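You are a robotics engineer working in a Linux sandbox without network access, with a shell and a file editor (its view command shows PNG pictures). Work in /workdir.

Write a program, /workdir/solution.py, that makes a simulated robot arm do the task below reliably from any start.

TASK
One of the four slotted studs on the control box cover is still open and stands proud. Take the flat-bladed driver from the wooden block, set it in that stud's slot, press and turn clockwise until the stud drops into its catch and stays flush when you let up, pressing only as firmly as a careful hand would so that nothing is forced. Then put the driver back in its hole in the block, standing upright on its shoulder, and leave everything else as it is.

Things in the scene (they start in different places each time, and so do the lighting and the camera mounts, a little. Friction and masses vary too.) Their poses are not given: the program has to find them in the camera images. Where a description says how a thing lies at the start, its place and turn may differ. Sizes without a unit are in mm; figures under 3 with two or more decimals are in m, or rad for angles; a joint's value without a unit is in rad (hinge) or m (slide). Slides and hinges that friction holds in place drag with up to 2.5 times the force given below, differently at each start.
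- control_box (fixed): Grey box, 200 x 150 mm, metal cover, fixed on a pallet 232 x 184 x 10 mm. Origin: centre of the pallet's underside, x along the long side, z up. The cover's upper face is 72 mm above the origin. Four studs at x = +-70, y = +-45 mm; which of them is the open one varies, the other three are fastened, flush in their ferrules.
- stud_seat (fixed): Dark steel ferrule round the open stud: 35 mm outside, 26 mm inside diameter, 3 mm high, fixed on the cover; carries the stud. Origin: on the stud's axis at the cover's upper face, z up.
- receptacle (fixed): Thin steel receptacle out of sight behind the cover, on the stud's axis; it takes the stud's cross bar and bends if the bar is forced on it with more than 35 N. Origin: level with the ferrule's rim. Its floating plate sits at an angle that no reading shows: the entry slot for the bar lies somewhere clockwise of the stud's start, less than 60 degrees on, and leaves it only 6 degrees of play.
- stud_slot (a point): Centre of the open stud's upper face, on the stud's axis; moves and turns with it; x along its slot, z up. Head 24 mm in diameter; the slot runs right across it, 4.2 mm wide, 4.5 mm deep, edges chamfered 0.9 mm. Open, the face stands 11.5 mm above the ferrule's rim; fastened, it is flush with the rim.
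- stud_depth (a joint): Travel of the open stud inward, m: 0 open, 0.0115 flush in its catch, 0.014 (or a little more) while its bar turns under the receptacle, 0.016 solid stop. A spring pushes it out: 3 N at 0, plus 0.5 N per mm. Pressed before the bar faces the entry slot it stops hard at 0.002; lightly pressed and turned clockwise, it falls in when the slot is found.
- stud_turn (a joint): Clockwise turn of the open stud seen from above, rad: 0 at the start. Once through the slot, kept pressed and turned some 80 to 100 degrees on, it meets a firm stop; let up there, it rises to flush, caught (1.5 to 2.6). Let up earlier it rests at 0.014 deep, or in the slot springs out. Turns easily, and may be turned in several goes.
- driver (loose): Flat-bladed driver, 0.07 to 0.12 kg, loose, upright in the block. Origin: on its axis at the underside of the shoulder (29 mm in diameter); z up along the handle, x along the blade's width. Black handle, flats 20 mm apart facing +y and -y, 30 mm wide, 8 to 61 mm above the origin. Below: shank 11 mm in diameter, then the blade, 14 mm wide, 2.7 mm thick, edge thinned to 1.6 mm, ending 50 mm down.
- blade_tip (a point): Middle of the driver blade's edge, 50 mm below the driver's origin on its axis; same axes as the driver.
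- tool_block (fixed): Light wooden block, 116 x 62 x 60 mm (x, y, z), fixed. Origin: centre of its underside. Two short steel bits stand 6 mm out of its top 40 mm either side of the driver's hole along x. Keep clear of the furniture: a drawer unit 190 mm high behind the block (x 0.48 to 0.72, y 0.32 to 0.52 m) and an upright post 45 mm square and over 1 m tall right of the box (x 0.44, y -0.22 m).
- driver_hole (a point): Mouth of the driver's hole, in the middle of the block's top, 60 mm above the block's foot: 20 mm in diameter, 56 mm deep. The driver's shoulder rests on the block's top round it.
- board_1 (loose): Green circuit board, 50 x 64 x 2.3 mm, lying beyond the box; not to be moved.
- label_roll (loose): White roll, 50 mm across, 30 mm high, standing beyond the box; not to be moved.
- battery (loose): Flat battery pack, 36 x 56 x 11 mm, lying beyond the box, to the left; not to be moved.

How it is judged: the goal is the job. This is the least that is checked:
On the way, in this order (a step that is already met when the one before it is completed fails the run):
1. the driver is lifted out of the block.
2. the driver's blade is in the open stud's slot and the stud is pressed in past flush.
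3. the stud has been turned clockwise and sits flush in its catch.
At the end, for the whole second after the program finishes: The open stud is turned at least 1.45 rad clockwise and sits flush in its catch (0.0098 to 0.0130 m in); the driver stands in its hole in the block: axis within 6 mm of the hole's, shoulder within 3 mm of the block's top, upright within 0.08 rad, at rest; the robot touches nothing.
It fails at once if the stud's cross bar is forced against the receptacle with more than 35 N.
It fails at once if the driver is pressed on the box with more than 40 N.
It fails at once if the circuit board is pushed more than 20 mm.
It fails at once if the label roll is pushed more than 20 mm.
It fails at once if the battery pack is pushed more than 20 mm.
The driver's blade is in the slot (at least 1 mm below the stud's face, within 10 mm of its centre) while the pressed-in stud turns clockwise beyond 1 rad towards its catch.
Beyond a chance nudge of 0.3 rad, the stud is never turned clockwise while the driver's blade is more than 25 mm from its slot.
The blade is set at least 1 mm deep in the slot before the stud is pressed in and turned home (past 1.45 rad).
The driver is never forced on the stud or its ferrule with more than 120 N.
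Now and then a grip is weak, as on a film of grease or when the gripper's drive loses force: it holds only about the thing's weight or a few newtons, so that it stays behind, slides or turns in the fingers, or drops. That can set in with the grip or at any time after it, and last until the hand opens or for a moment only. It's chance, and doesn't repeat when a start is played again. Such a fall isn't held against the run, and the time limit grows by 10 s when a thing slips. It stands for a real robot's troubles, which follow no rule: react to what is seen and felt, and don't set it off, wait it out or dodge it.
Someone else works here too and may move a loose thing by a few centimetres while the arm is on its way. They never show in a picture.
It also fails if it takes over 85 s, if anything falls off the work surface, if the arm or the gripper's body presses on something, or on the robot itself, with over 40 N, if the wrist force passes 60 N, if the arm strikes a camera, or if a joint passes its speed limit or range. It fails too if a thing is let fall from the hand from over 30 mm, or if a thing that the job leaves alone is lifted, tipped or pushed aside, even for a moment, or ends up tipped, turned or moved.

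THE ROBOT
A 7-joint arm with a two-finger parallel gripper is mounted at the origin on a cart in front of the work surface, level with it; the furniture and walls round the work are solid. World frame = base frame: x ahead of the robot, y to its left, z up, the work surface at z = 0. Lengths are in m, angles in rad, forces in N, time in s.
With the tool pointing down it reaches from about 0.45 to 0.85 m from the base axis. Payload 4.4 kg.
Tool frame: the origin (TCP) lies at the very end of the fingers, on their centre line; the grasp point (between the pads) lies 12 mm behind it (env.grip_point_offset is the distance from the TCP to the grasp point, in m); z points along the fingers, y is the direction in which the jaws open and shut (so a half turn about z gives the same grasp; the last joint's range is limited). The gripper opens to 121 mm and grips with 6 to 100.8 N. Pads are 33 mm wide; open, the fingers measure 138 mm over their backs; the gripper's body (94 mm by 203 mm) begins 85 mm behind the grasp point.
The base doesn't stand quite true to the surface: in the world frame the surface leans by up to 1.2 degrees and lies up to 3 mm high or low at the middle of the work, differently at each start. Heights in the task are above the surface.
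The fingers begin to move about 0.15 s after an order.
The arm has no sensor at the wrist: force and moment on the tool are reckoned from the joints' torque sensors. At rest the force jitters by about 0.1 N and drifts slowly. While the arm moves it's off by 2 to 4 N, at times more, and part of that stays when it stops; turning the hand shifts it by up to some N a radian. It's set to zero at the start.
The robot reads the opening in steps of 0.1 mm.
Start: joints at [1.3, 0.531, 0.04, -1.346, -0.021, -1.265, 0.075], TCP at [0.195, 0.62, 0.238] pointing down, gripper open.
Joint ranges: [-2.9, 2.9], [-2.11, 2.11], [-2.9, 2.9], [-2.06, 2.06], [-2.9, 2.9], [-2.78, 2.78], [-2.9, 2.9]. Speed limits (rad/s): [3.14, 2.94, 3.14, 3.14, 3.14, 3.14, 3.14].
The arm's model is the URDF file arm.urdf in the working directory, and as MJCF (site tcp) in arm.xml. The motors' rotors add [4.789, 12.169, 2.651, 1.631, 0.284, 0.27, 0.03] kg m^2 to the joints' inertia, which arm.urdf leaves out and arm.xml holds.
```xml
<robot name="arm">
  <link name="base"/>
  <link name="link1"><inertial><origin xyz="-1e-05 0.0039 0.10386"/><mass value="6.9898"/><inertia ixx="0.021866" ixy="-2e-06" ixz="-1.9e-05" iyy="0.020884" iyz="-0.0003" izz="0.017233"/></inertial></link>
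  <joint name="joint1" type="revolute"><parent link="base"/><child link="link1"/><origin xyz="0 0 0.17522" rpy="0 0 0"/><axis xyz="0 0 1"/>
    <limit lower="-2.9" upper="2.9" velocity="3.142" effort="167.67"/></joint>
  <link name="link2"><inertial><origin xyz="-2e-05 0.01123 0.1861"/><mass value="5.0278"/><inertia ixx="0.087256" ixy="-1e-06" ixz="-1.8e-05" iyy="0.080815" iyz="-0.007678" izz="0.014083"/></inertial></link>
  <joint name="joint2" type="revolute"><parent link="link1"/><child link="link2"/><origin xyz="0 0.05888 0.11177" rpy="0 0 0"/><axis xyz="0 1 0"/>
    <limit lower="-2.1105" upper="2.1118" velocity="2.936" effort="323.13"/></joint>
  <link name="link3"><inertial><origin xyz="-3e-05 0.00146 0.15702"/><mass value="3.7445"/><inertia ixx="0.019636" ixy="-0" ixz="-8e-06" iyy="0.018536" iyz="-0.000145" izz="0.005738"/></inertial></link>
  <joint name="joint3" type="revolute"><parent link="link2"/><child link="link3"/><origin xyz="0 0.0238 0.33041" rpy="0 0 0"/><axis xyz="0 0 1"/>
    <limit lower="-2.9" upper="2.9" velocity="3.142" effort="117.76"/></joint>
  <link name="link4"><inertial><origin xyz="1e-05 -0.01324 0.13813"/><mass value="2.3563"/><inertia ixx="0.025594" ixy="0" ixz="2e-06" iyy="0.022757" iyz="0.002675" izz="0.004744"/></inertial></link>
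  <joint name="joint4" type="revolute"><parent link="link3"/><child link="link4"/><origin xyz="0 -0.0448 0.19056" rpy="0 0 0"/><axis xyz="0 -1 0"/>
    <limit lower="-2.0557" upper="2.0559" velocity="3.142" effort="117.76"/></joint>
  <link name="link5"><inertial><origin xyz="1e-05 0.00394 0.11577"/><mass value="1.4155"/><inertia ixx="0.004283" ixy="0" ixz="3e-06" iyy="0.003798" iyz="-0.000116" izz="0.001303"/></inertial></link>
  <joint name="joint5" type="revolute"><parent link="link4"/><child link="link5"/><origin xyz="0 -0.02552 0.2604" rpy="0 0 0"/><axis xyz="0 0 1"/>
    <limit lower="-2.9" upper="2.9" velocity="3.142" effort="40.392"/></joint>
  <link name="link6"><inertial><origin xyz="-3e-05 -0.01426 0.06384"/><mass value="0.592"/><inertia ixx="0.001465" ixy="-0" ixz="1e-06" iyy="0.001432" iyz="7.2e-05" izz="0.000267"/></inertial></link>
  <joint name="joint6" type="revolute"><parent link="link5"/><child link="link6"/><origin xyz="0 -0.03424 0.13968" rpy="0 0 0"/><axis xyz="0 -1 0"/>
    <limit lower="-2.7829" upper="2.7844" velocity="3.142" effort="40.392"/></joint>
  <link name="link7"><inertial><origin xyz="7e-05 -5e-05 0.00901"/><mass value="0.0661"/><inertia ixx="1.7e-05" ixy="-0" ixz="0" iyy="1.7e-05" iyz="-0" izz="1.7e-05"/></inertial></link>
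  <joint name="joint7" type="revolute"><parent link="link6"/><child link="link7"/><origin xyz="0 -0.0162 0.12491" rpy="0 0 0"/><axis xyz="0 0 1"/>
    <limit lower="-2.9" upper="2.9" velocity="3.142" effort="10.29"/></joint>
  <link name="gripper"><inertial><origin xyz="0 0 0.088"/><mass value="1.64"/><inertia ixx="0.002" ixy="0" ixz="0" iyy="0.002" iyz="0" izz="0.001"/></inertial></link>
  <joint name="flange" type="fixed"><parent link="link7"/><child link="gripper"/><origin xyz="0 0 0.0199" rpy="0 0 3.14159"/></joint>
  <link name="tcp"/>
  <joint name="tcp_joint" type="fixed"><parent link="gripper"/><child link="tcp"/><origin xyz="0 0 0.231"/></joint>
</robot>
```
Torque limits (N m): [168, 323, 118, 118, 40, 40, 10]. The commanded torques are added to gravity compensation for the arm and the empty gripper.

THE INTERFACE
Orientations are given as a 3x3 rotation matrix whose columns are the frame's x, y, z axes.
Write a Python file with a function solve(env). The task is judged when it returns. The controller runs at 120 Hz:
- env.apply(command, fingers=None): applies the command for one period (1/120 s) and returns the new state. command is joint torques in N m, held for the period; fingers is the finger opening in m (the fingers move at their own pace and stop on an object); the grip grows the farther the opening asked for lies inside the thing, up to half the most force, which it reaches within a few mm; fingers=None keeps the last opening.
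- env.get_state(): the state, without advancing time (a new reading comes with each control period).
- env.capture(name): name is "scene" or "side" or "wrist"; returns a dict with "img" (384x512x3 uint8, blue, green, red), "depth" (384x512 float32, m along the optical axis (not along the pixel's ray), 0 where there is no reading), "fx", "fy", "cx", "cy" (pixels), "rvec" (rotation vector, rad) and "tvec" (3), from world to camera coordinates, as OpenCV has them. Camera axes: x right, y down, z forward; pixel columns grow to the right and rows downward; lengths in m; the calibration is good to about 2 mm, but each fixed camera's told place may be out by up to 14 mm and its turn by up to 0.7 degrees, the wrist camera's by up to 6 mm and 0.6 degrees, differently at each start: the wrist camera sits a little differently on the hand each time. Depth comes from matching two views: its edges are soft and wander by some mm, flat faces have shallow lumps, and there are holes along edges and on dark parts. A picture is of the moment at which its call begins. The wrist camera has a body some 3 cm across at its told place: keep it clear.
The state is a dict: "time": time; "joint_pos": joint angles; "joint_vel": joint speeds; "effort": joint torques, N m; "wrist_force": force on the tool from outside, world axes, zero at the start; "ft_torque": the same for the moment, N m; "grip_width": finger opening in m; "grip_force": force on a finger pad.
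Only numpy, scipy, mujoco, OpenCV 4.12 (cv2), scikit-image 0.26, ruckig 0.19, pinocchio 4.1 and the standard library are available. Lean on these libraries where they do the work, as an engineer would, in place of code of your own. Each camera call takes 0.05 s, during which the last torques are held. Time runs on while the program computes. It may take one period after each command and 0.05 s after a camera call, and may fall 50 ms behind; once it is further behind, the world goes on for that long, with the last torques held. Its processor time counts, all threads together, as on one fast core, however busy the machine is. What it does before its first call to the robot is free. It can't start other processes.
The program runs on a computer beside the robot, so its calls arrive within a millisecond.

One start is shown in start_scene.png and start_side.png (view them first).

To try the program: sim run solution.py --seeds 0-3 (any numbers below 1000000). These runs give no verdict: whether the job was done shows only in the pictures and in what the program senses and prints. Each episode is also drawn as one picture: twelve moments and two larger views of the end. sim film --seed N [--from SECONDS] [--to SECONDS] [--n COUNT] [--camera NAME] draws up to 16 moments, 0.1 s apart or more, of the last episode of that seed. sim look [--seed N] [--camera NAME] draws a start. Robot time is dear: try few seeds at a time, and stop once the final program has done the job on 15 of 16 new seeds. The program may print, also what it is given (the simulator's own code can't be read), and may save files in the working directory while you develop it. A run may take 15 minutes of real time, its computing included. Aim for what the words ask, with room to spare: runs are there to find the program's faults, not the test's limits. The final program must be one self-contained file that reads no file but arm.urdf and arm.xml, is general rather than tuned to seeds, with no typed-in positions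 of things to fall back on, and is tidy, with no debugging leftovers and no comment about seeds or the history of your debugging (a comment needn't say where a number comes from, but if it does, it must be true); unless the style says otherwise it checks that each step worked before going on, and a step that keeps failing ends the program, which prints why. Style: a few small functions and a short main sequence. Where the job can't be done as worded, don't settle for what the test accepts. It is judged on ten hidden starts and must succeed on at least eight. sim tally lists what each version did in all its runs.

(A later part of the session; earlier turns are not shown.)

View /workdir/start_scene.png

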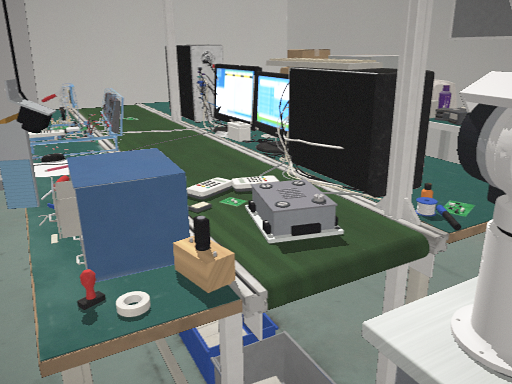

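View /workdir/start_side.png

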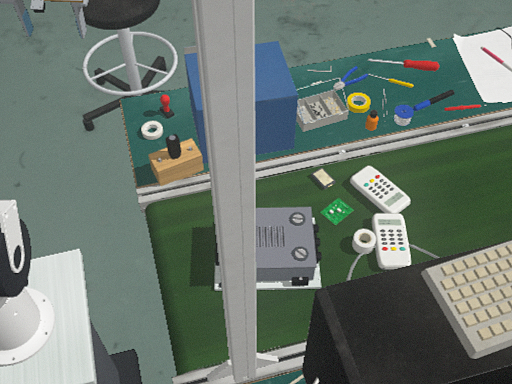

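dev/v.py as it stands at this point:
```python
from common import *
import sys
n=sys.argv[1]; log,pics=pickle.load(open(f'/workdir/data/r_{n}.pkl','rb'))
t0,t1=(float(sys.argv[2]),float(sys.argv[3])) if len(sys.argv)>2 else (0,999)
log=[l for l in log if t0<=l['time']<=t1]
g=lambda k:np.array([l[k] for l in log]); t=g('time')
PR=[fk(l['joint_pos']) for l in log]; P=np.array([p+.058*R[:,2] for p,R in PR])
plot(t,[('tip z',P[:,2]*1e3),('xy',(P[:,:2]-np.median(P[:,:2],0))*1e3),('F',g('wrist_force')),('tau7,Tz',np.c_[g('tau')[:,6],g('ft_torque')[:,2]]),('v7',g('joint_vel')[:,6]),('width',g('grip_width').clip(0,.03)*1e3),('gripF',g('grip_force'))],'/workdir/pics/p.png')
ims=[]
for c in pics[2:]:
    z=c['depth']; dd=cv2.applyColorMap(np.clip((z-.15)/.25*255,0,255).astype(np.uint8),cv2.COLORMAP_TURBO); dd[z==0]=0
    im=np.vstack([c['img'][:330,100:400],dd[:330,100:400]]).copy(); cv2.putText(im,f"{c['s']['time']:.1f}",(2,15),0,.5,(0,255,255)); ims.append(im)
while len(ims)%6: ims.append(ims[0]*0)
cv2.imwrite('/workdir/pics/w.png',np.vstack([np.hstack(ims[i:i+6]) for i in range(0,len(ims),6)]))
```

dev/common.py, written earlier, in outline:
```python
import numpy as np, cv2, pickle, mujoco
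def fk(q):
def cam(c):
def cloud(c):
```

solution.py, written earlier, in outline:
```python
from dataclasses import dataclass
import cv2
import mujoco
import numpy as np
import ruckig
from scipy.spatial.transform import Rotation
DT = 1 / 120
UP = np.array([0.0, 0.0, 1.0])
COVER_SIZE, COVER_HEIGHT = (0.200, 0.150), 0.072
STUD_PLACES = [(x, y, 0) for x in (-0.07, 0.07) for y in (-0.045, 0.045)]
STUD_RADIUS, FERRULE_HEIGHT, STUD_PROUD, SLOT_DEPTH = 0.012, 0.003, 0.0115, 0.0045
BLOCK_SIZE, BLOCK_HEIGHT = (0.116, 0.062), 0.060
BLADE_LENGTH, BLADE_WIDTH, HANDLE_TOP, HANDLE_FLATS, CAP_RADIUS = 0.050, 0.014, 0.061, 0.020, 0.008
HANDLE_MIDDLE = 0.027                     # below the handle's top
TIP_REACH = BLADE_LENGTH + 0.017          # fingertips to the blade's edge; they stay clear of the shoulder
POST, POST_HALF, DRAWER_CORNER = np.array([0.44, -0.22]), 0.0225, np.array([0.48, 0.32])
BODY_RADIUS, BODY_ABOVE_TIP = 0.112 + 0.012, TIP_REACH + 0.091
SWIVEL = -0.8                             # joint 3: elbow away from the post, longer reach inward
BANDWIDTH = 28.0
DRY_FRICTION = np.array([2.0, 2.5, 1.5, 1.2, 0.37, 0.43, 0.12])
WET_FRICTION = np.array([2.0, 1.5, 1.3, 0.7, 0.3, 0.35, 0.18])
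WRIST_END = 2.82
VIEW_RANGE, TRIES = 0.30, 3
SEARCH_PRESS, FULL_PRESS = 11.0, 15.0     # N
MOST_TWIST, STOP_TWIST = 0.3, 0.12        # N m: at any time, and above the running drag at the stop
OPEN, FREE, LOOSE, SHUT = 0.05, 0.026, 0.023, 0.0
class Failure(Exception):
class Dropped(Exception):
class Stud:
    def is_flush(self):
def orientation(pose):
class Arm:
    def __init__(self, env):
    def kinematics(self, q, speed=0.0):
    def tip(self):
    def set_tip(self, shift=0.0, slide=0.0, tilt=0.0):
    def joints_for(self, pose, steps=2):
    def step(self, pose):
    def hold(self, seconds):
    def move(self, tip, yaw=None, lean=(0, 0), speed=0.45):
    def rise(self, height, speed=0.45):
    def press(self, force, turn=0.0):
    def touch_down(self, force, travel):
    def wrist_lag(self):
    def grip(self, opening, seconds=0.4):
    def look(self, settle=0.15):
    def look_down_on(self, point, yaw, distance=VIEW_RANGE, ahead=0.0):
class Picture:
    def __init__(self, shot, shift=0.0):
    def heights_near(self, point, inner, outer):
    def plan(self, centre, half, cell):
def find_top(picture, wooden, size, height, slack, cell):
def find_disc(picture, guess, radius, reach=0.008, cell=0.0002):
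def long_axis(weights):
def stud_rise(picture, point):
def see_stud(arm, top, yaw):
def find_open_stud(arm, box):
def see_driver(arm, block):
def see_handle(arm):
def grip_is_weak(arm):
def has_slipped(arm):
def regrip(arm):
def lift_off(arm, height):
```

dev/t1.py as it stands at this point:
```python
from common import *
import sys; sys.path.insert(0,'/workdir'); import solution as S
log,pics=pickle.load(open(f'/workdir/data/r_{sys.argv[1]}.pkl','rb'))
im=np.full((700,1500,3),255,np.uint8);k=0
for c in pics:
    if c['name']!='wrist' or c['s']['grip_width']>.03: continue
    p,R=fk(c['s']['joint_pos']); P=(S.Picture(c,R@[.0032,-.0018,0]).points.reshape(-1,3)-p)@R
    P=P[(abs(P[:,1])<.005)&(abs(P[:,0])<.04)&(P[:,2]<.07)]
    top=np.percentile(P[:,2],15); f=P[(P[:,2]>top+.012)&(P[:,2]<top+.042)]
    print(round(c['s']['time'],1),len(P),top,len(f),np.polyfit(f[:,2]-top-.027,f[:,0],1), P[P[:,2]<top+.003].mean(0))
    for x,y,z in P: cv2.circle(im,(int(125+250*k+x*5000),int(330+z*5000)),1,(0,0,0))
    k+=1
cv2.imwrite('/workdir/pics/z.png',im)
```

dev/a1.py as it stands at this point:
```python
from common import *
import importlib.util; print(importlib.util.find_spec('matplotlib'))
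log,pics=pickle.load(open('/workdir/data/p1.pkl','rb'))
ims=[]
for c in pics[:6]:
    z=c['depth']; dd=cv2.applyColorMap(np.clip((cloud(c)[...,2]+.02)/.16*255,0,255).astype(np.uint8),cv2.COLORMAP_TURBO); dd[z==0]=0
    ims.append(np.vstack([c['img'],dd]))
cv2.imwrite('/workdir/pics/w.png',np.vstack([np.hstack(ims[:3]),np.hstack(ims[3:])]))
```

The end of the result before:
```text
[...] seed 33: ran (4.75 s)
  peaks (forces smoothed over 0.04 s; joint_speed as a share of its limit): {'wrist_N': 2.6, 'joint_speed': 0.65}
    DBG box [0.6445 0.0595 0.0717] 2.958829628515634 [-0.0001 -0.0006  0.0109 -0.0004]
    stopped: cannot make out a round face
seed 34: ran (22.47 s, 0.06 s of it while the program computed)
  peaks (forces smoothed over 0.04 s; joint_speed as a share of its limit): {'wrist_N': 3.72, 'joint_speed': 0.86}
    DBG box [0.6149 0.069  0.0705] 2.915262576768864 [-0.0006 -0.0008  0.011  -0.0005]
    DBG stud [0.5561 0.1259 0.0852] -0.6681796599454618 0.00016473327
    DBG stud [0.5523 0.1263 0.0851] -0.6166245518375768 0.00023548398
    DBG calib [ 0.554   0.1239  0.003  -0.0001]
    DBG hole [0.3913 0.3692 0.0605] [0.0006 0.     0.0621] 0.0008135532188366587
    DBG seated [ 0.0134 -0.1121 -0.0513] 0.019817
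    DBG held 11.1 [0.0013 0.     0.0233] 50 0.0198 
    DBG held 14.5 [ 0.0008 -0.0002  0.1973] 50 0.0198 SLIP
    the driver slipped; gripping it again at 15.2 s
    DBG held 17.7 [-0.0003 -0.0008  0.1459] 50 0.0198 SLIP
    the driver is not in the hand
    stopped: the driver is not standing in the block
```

```bash
cd /workdir/dev; python3 v.py 33; cp ../pics/w.png ../pics/w33.png; python3 v.py 34 9 23; sed -i 's/R@\[.0032,-.0018,0\]/R@[float(sys.argv[2]),float(sys.argv[3]),0]/' t1.py; python3 t1.py 34 .003 0
```

View /workdir/pics/w33.png

View /workdir/pics/w.png

View /workdir/pics/z.png

View /workdir/pics/p.png

```text
10.5 2716 -0.045082829935608554 344 [-0.051   0.0134] [ 0.0009 -0.0002 -0.0446]
11.0 2853 -0.04502331533784293 387 [-0.0283  0.0147] [ 0.0023 -0.0001 -0.0446]
14.4 2133 -0.0452469852750615 439 [0.1456 0.0143] [ 0.0016 -0.0001 -0.0446]
17.6 2897 -0.04505569709990072 445 [0.1019 0.0132] [ 0.0017 -0.0002 -0.0446]
19.3 2573 -0.06271200251332616 578 [-0.0096  0.0156] [ 0.0102 -0.001  -0.0666]
```

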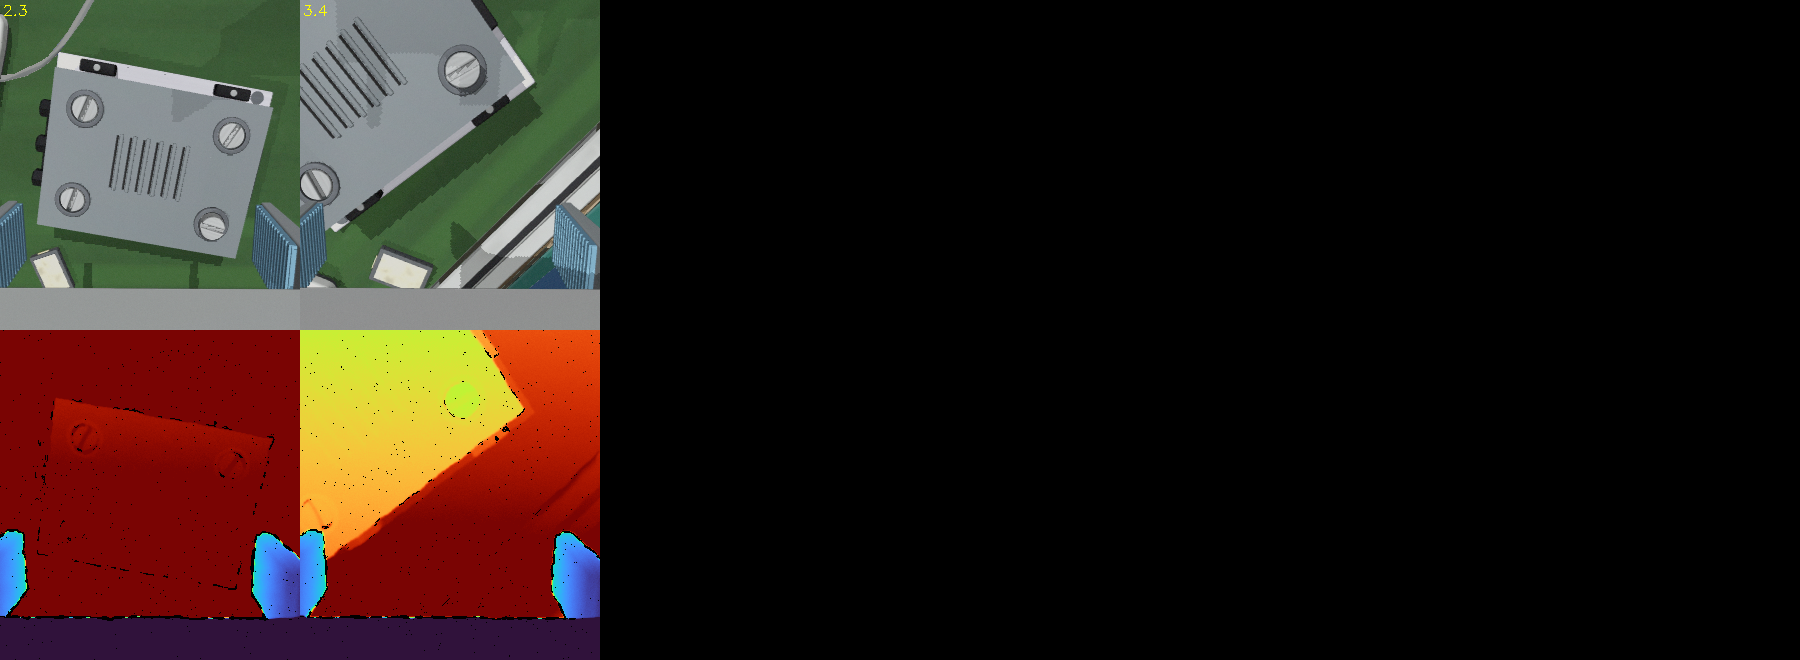

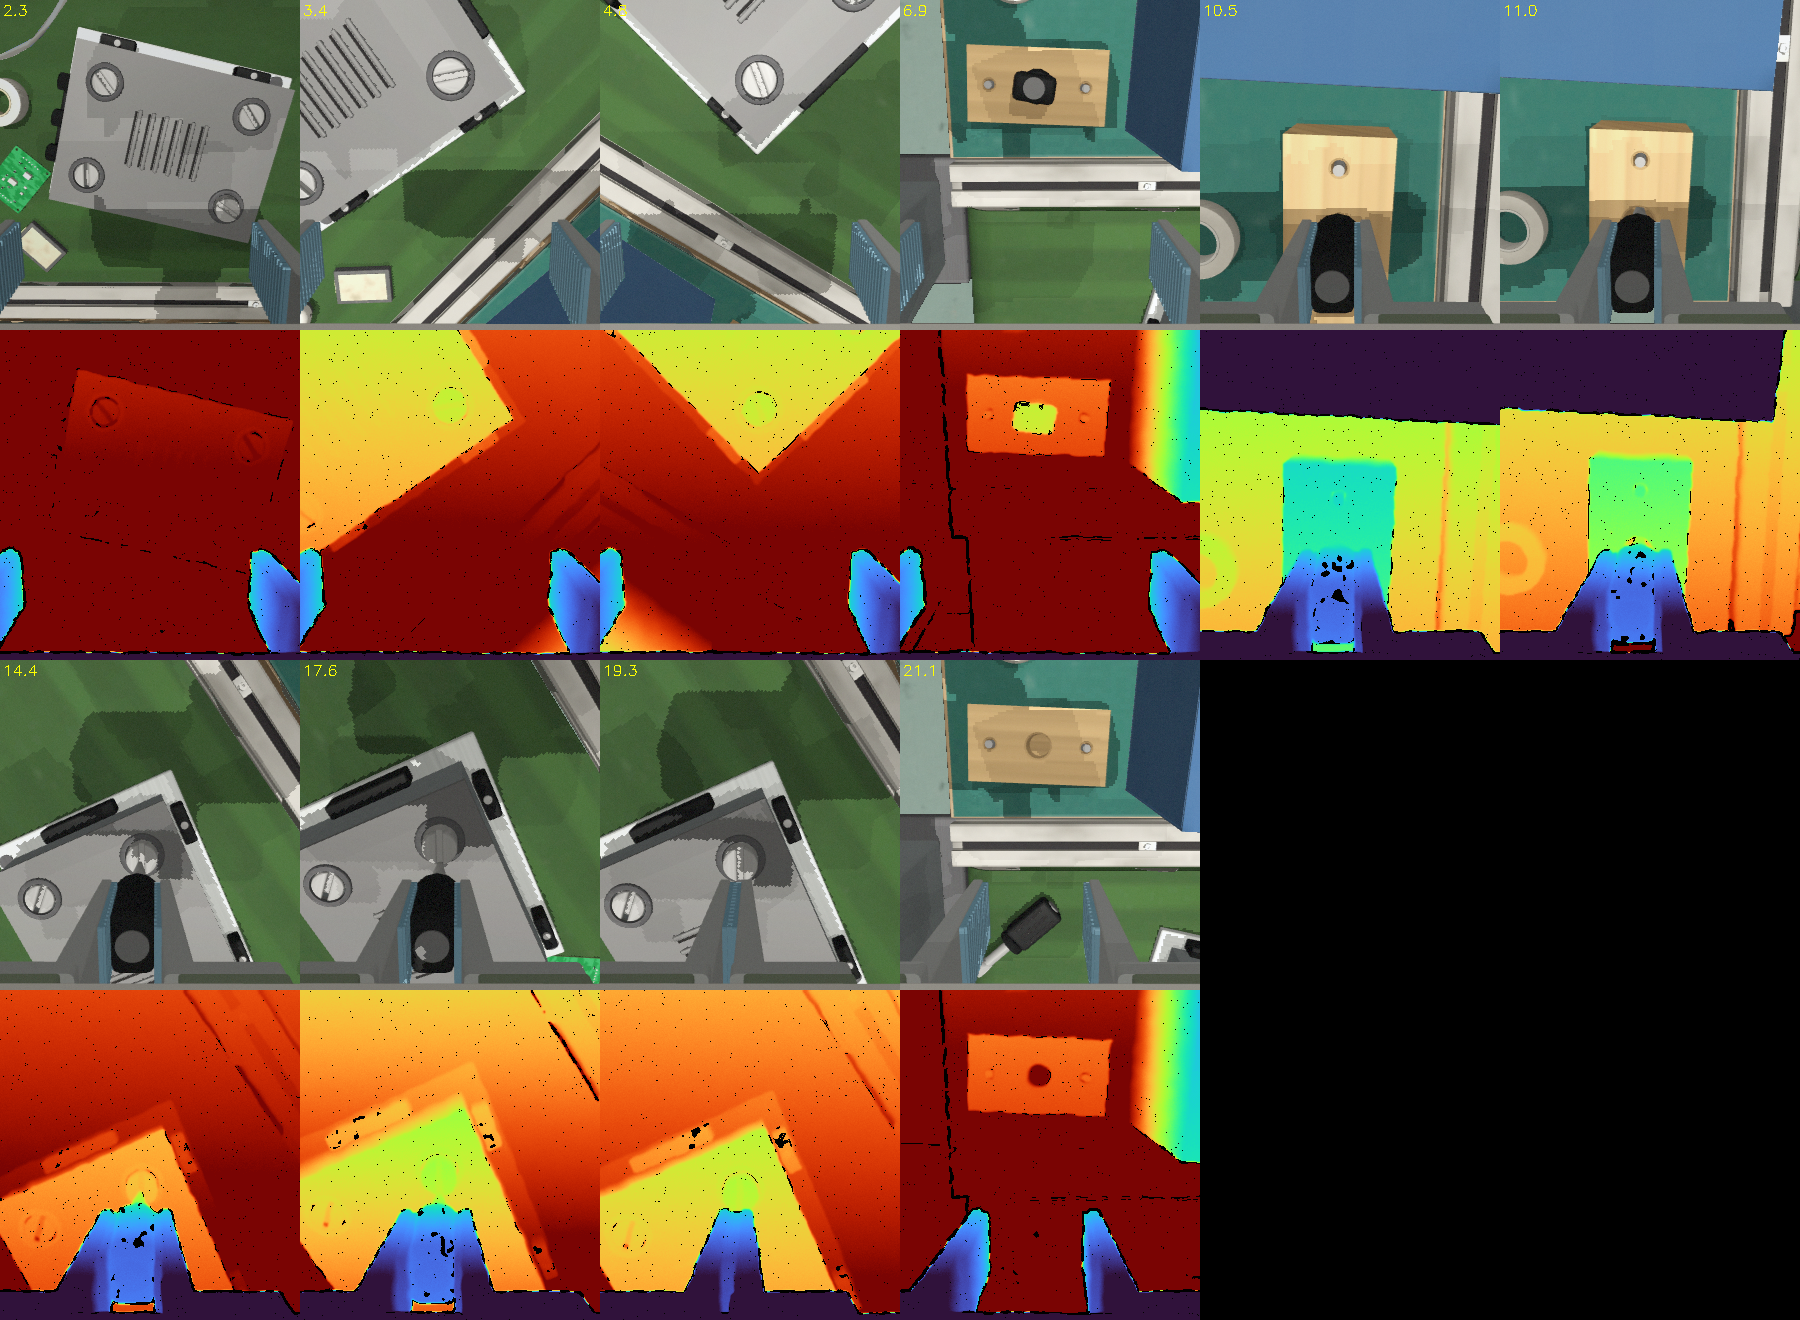

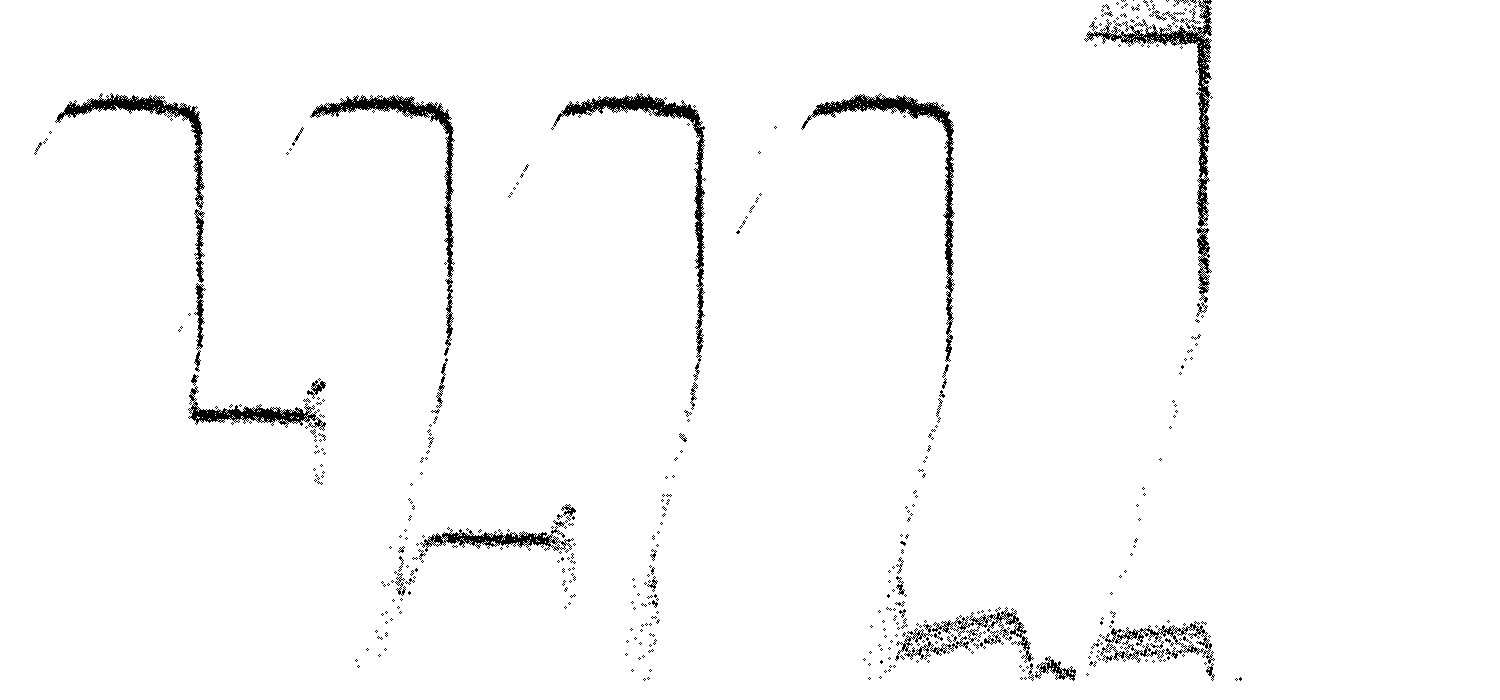

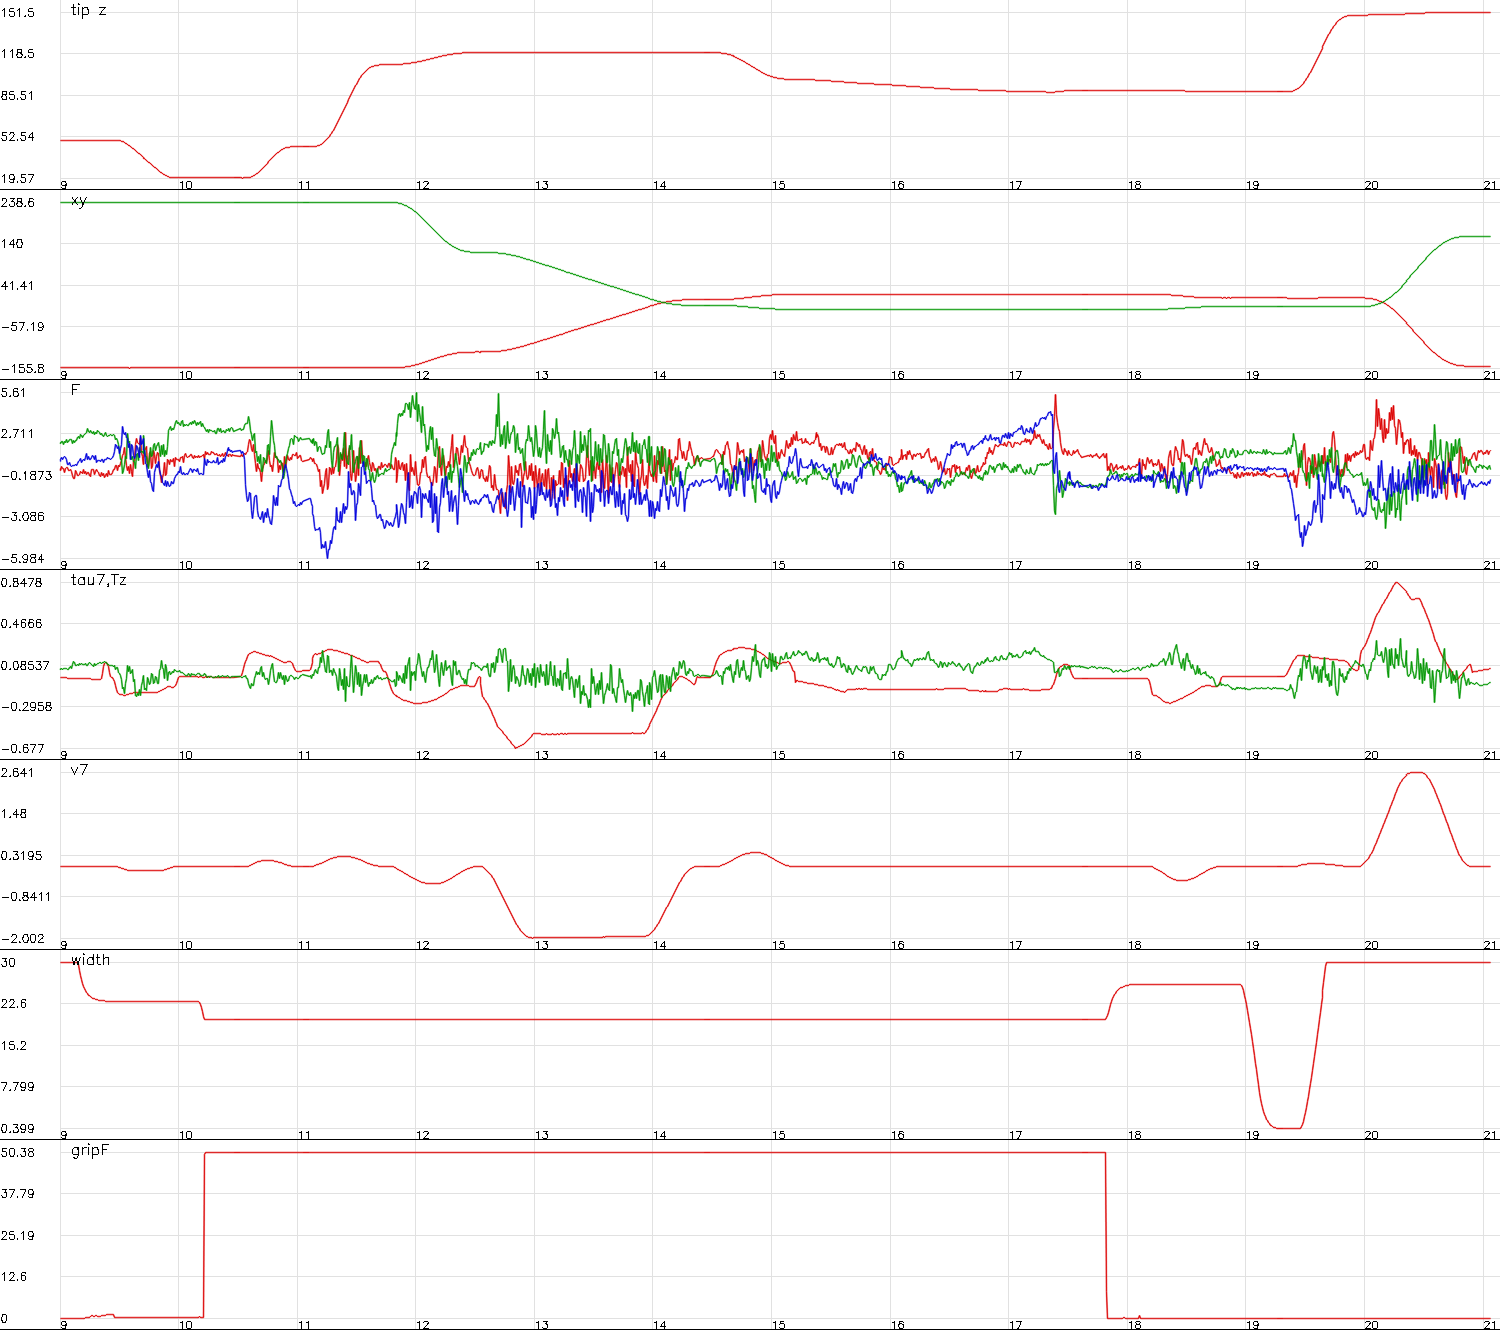

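```bash
cd /workdir/dev; cat > t2.py <<'E'
from common import *
import sys,glob; sys.path.insert(0,'/workdir'); import solution as S
from scipy.spatial.transform import Rotation
tiles=[];t2=[]
for f in sorted(glob.glob('/workdir/data/r_*.pkl')):
    log,pics=pickle.load(open(f,'rb')); p=S.Picture(pics[2])
    box,yaw=S.find_top(p,False,S.COVER_SIZE,.072,.02,.004); places=box+Rotation.from_euler('z',yaw).apply(S.STUD_PLACES)
    fa,ri=np.transpose([S.stud_rise(p,x) for x in places]); g=np.r_[places[ri.argmax(),:2],fa[ri.argmax()]]
    for c in pics[3:5]:
        if c['s']['time']>6: continue
        q=S.Picture(c)
        try:
            g2=np.r_[g[:2],S.stud_rise(q,g)[0]]; print(f[-8:],(S.find_disc(q,g2,.012,reach=.016)-g2)*1e3)
        except S.Failure as e: print(f,e)
        tiles.append(cv2.resize(q.plan(g2,.024,.0003)[0],(160,160)))
while len(tiles)%10: tiles.append(tiles[0]*0)
cv2.imwrite('/workdir/pics/z.png',np.vstack([np.hstack(tiles[i:i+10]) for i in range(0,len(tiles),10)]))
log,pics=pickle.load(open('/workdir/data/r_34.pkl','rb')); im=pics[-1]['img']; print(im[250,232],im[265,220],im[240,240],im[280,300],im[300,195], im[170:180,200])
E
python3 t2.py
```

View /workdir/pics/z.png

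```text
/r_0.pkl [-2.4 -3.4  0. ]
/r_0.pkl [-6.8 -5.2  0. ]
r_10.pkl [-3.4 -6.2  0. ]
r_10.pkl [-6.6 -1.6  0. ]
r_15.pkl [-4.6 -4.6  0. ]
r_15.pkl [-6.8  2.4  0. ]
r_22.pkl [-2.2 -0.6  0. ]
r_22.pkl [-3.6 -3.   0. ]
/r_3.pkl [-5.4 -2.   0. ]
/r_3.pkl [-5.  -3.2  0. ]
r_30.pkl [-3.8 -0.8  0. ]
r_30.pkl [-6.  -1.2  0. ]
r_31.pkl [-4.6  3.8  0. ]
r_31.pkl [-1.6 -6.4  0. ]
r_32.pkl [-6. -3.  0.]
r_32.pkl [-4.8 -4.   0. ]
r_33.pkl [-9.  1.  0.]
r_34.pkl [-0.6 -2.6  0. ]
r_34.pkl [-4.4 -2.2  0. ]
/r_4.pkl [-3.2 -2.4  0. ]
/r_4.pkl [-1.8 -3.6  0. ]
/r_5.pkl [-6.   1.6  0. ]
/r_5.pkl [-0.6 -3.6  0. ]
[25 25 30] [60 58 62] [21 21 19] [95 96 94] [188 193 195] [[208 219 221]
 [209 220 223]
 [210 220 223]
 [211 221 225]
 [213 223 226]
 [214 224 228]
 [213 223 226]
 [213 222 227]
 [213 222 226]
 [212 223 227]]
[ WARN:0@2.756] global loadsave.cpp:1063 imwrite_ Unsupported depth image for selected encoder is fallbacked to CV_8U.
```

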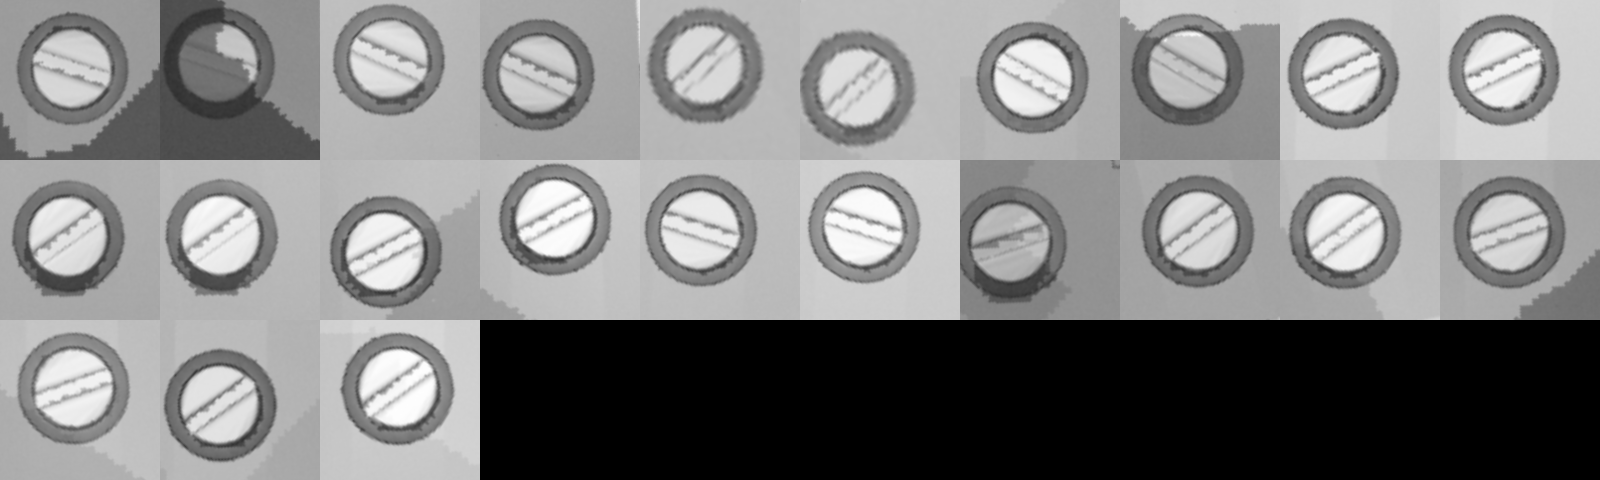

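```bash
cd /workdir; cat > dev/kin.py <<'E'
import sys; sys.path.insert(0,'/workdir'); sys.path.insert(0,'/workdir/dev')
from common import *
import solution as S
pics=pickle.load(open('/workdir/data/r_5.pkl','rb'))[1]
class Env:
    def get_state(s): return dict(pics[0]['s'])
    def capture(s,n): return pics[0]
class KArm(S.Arm):
    def __init__(s): super().__init__(Env()); s.Q=[s.q.copy()]
    def step(s,pose):
        s.q=s.joints_for(pose); s.pose=np.array(pose); s.state['joint_pos']=s.q; s.Q.append(s.q.copy())
    def report(s):
        Q=np.array(s.Q); s.Q=[s.q.copy()]
        return 'margin',(s.model.jnt_range[:,1]-abs(Q).max(0)).round(2),'vmax',(abs(np.diff(Q,axis=0)).max(0)*120).round(1),'T',round(len(Q)/120,1)
    def bodies(s):
        s.kinematics(s.q); return s.data.xpos[[4,5,6,7]].round(2).tolist()
if __name__=='__main__':
    for p in ([.43,-.1,.08],[.55,0,.08],[.72,.15,.08]):
        for sw in (-.8,-1.1,-1.4):
            a=KArm(); S.SWIVEL=sw; a.move(np.array(p),0.); print(p,sw,a.q.round(2),a.bodies())
    S.SWIVEL=-.8
    for hole in ([.375,.30,.06],[.415,.38,.06]):
      for head in (-.3,-.5):
        a=KArm(); a.move(np.array([.45,.15,.2]),head); a.report()
        a.move(np.array([.33,.36,.2]),head); 
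        a.set_tip(-.085,-.067-.012,0)
        lean=np.pi/2*np.array([np.sin(head),-np.cos(head)])
        a.move(np.array(hole)+[0,0,.1],head,lean); print(hole,head,a.report(),S.orientation(a.pose)[:,2].round(2))
        a.move(np.array(hole)-[0,0,.05],head,lean); print('   ',a.report(),a.q.round(2),a.bodies())
E
python3 dev/kin.py
```

```text
[0.43, -0.1, 0.08] -0.8 [ 0.42  0.54 -0.8  -1.86  0.48 -0.94 -0.6 ] [[0.2, 0.15, 0.75], [0.37, 0.01, 0.61], [0.44, -0.09, 0.52], [0.43, -0.1, 0.4]]
[0.43, -0.1, 0.08] -1.1 [ 0.53  0.74 -1.1  -1.82  0.75 -1.07 -0.86] [[0.25, 0.22, 0.7], [0.39, 0.03, 0.59], [0.44, -0.09, 0.52], [0.43, -0.1, 0.4]]
[0.43, -0.1, 0.08] -1.4 [ 0.55  1.   -1.4  -1.79  1.04 -1.31 -1.12] [[0.32, 0.28, 0.6], [0.42, 0.04, 0.56], [0.44, -0.09, 0.52], [0.43, -0.1, 0.4]]
[0.55, 0, 0.08] -0.8 [ 0.54  0.72 -0.8  -1.58  0.57 -1.08 -0.41] [[0.25, 0.21, 0.7], [0.46, 0.1, 0.59], [0.56, 0.01, 0.52], [0.55, -0.0, 0.4]]
[0.55, 0, 0.08] -1.1 [ 0.63  0.91 -1.1  -1.54  0.84 -1.23 -0.62] [[0.28, 0.28, 0.64], [0.47, 0.12, 0.57], [0.56, 0.01, 0.52], [0.55, 0.0, 0.4]]
[0.55, 0, 0.08] -1.4 [ 0.64  1.13 -1.4  -1.51  1.11 -1.44 -0.8 ] [[0.32, 0.33, 0.55], [0.49, 0.13, 0.54], [0.56, 0.01, 0.52], [0.55, 0.0, 0.4]]
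[0.72, 0.15, 0.08] -0.8 [ 0.55  1.01 -0.8  -0.99  0.67 -1.36 -0.11] [[0.34, 0.27, 0.59], [0.59, 0.22, 0.55], [0.72, 0.17, 0.52], [0.72, 0.15, 0.4]]
[0.72, 0.15, 0.08] -1.1 [ 0.59  1.14 -1.1  -0.96  0.95 -1.47 -0.23] [[0.35, 0.31, 0.54], [0.6, 0.23, 0.54], [0.72, 0.17, 0.52], [0.72, 0.15, 0.4]]
[0.72, 0.15, 0.08] -1.4 [ 0.59  1.27 -1.4  -0.93  1.23 -1.61 -0.32] [[0.36, 0.33, 0.48], [0.6, 0.24, 0.52], [0.73, 0.17, 0.52], [0.72, 0.15, 0.4]]
[0.375, 0.3, 0.06] -0.3 ('margin', array([ 0.82,  0.93,  2.1 , -0.21,  1.77,  1.55, -0.06]), 'vmax', array([1. , 0.8, 0. , 0.4, 0.9, 0.5, 1. ]), 'T', 4.0) [ 0.96 -0.3   0.  ]
    ('margin', array([ 0.75,  0.48,  2.1 , -0.21,  1.77,  1.94, -0.11]), 'vmax', array([0.2, 1. , 0. , 0.3, 0.8, 0.6, 0.2]), 'T', 0.9) [ 2.15  1.63 -0.8  -2.14 -0.82 -0.6   2.96] [[-0.33, 0.41, 0.29], [-0.1, 0.38, 0.16], [0.02, 0.39, 0.09], [0.15, 0.37, 0.1]]
[0.375, 0.3, 0.06] -0.5 ('margin', array([ 0.88,  0.9 ,  2.1 , -0.01,  2.07,  1.55,  0.23]), 'vmax', array([1. , 0.7, 0. , 0.3, 0.8, 0.4, 1. ]), 'T', 3.7) [ 0.88 -0.48  0.  ]
    ('margin', array([ 0.85,  0.52,  2.1 , -0.01,  2.07,  1.8 ,  0.22]), 'vmax', array([0.1, 0.9, 0. , 0.3, 0.7, 0.4, 0.1]), 'T', 0.9) [ 2.05  1.59 -0.8  -1.95 -0.54 -0.81  2.65] [[-0.29, 0.44, 0.31], [-0.07, 0.44, 0.16], [0.05, 0.46, 0.09], [0.17, 0.41, 0.1]]
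[0.415, 0.38, 0.06] -0.3 ('margin', array([ 0.93,  0.92,  2.1 , -0.01,  1.8 ,  1.55,  0.09]), 'vmax', array([1. , 0.6, 0. , 0.3, 0.8, 0.5, 1. ]), 'T', 4.0) [ 0.96 -0.3   0.  ]
    ('margin', array([0.89, 0.55, 2.1 , 0.01, 1.8 , 1.88, 0.03]), 'vmax', array([0.1, 0.8, 0. , 0.3, 0.5, 0.4, 0.2]), 'T', 0.9) [ 2.01  1.56 -0.8  -1.94 -0.88 -0.75  2.87] [[-0.27, 0.45, 0.32], [-0.05, 0.45, 0.17], [0.06, 0.47, 0.09], [0.19, 0.45, 0.09]]
[0.415, 0.38, 0.06] -0.5 ('margin', array([0.99, 0.87, 2.1 , 0.2 , 2.08, 1.55, 0.36]), 'vmax', array([1. , 0.6, 0. , 0.2, 0.7, 0.3, 1. ]), 'T', 3.7) [ 0.88 -0.48  0.  ]
    ('margin', array([0.98, 0.55, 2.1 , 0.22, 2.08, 1.72, 0.32]), 'vmax', array([0. , 0.7, 0. , 0.3, 0.5, 0.3, 0.1]), 'T', 0.9) [ 1.92  1.56 -0.8  -1.73 -0.61 -0.95  2.58] [[-0.23, 0.47, 0.33], [-0.02, 0.5, 0.16], [0.09, 0.54, 0.09], [0.21, 0.49, 0.09]]
```

```bash
cd /workdir; cat > dev/k2.py <<'E'
from kin import *
for sw in (-.3,0,.4):
 for head in (-.4,-.6,-.8):
  for hole in ([.37,.295,.06],[.415,.385,.06]):
        S.SWIVEL=-.8; a=KArm(); a.move(np.array([.45,.15,.2]),head); a.report(); S.SWIVEL=sw
        a.set_tip(-.09,-.067-.012,-np.pi/2)
        a.move(np.array(hole)+[0,0,.14],head); a.move(np.array(hole)-[0,0,.05],head); print(sw,head,hole[1],a.report()[1],a.q.round(2),a.bodies()[:3])
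c=pickle.load(open('/workdir/data/p1.pkl','rb'))[1][0]; P=cloud(c); r=(c['img'][...,2]>1.8*c['img'][...,1].astype(float))&(c['depth']>0); print(np.percentile(P[r],[2,50,98],axis=0))
E
python3 dev/k2.py
```

```text
-0.3 -0.4 0.295 [ 1.15  0.88  2.1  -0.22  1.69  1.37 -0.33] [ 1.75  1.24 -0.3  -2.15 -1.15 -1.22  3.23] [[-0.12, 0.47, 0.47], [-0.02, 0.42, 0.23], [0.03, 0.42, 0.1]]
-0.3 -0.4 0.385 [ 1.26  0.88  2.1  -0.04  1.65  1.34 -0.13] [ 1.64  1.23 -0.3  -1.92 -1.18 -1.31  3.03] [[-0.08, 0.48, 0.47], [0.02, 0.48, 0.23], [0.07, 0.51, 0.1]]
-0.3 -0.6 0.295 [ 1.22  0.88  2.1  -0.05  1.86  1.28 -0.12] [ 1.68  1.24 -0.3  -1.98 -0.95 -1.31  3.02] [[-0.09, 0.48, 0.47], [0.0, 0.47, 0.23], [0.06, 0.49, 0.1]]
-0.3 -0.6 0.385 [1.3  0.85 2.1  0.13 1.82 1.23 0.05] [ 1.6   1.27 -0.3  -1.72 -0.99 -1.42  2.85] [[-0.05, 0.49, 0.46], [0.05, 0.53, 0.22], [0.11, 0.58, 0.1]]
-0.3 -0.8 0.295 [1.29 0.86 2.1  0.11 2.   1.17 0.03] [ 1.61  1.26 -0.3  -1.8  -0.8  -1.43  2.87] [[-0.06, 0.49, 0.46], [0.04, 0.51, 0.22], [0.11, 0.55, 0.1]]
-0.3 -0.8 0.385 [1.36 0.8  2.1  0.26 1.95 1.09 0.19] [ 1.53  1.31 -0.3  -1.51 -0.84 -1.56  2.71] [[-0.02, 0.5, 0.43], [0.09, 0.57, 0.21], [0.15, 0.64, 0.09]]
0 -0.4 0.295 [ 1.38  0.96  2.1  -0.26  1.65  1.17 -0.44] [ 1.5   1.15 -0.   -2.21 -1.25 -1.5   3.34] [[-0.0, 0.48, 0.5], [0.02, 0.42, 0.25], [0.03, 0.42, 0.1]]
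0 -0.4 0.385 [ 1.44  0.96  2.1  -0.07  1.57  1.14 -0.22] [ 1.42  1.15 -0.   -1.97 -1.32 -1.58  3.12] [[0.03, 0.48, 0.5], [0.06, 0.48, 0.24], [0.07, 0.51, 0.1]]
0 -0.6 0.295 [ 1.42  0.97  2.1  -0.09  1.8   1.09 -0.27] [ 1.45  1.15 -0.   -2.03 -1.09 -1.55  3.17] [[0.02, 0.48, 0.5], [0.04, 0.46, 0.24], [0.06, 0.49, 0.1]]
0 -0.6 0.385 [ 1.46  0.93  2.1   0.09  1.71  1.04 -0.07] [ 1.39  1.18 -0.   -1.77 -1.16 -1.65  2.97] [[0.05, 0.48, 0.48], [0.08, 0.52, 0.23], [0.11, 0.58, 0.1]]
0 -0.8 0.295 [ 1.47  0.95  2.1   0.07  1.91  0.99 -0.14] [ 1.39  1.17 -0.   -1.85 -0.95 -1.64  3.04] [[0.05, 0.48, 0.49], [0.08, 0.5, 0.23], [0.1, 0.54, 0.1]]
0 -0.8 0.385 [1.5  0.88 2.1  0.24 1.83 0.92 0.05] [ 1.35  1.23 -0.   -1.57 -1.02 -1.76  2.85] [[0.07, 0.49, 0.46], [0.12, 0.57, 0.22], [0.15, 0.64, 0.1]]
0.4 -0.4 0.295 [ 1.63  0.97  2.1  -0.32  1.6   0.91 -0.55] [ 1.17  1.14  0.4  -2.27 -1.3  -1.87  3.45] [[0.15, 0.46, 0.49], [0.07, 0.41, 0.24], [0.03, 0.42, 0.1]]
0.4 -0.4 0.385 [ 1.65  0.97  2.1  -0.12  1.46  0.85 -0.3 ] [ 1.12  1.15  0.4  -2.04 -1.44 -1.93  3.2 ] [[0.17, 0.45, 0.49], [0.11, 0.47, 0.23], [0.07, 0.51, 0.1]]
0.4 -0.6 0.295 [ 1.64  0.98  2.1  -0.15  1.72  0.86 -0.43] [ 1.14  1.13  0.4  -2.1  -1.18 -1.89  3.33] [[0.16, 0.45, 0.49], [0.09, 0.46, 0.24], [0.06, 0.49, 0.1]]
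0.4 -0.6 0.385 [ 1.65  0.94  2.1   0.05  1.59  0.79 -0.19] [ 1.11  1.17  0.4  -1.84 -1.31 -1.97  3.09] [[0.18, 0.45, 0.48], [0.13, 0.51, 0.23], [0.11, 0.58, 0.1]]
0.4 -0.8 0.295 [ 1.67  0.97  2.1   0.02  1.83  0.77 -0.33] [ 1.1   1.15  0.4  -1.93 -1.07 -1.94  3.23] [[0.18, 0.45, 0.49], [0.12, 0.49, 0.23], [0.1, 0.54, 0.1]]
0.4 -0.8 0.385 [ 1.68  0.91  2.1   0.2   1.7   0.68 -0.1 ] [ 1.09  1.21  0.4  -1.65 -1.2  -2.04  3.  ] [[0.19, 0.46, 0.46], [0.16, 0.55, 0.22], [0.15, 0.63, 0.1]]
[[0.4047 0.5161 0.0249]
 [0.4172 0.5231 0.0683]
 [0.427  0.5411 0.0764]]
```

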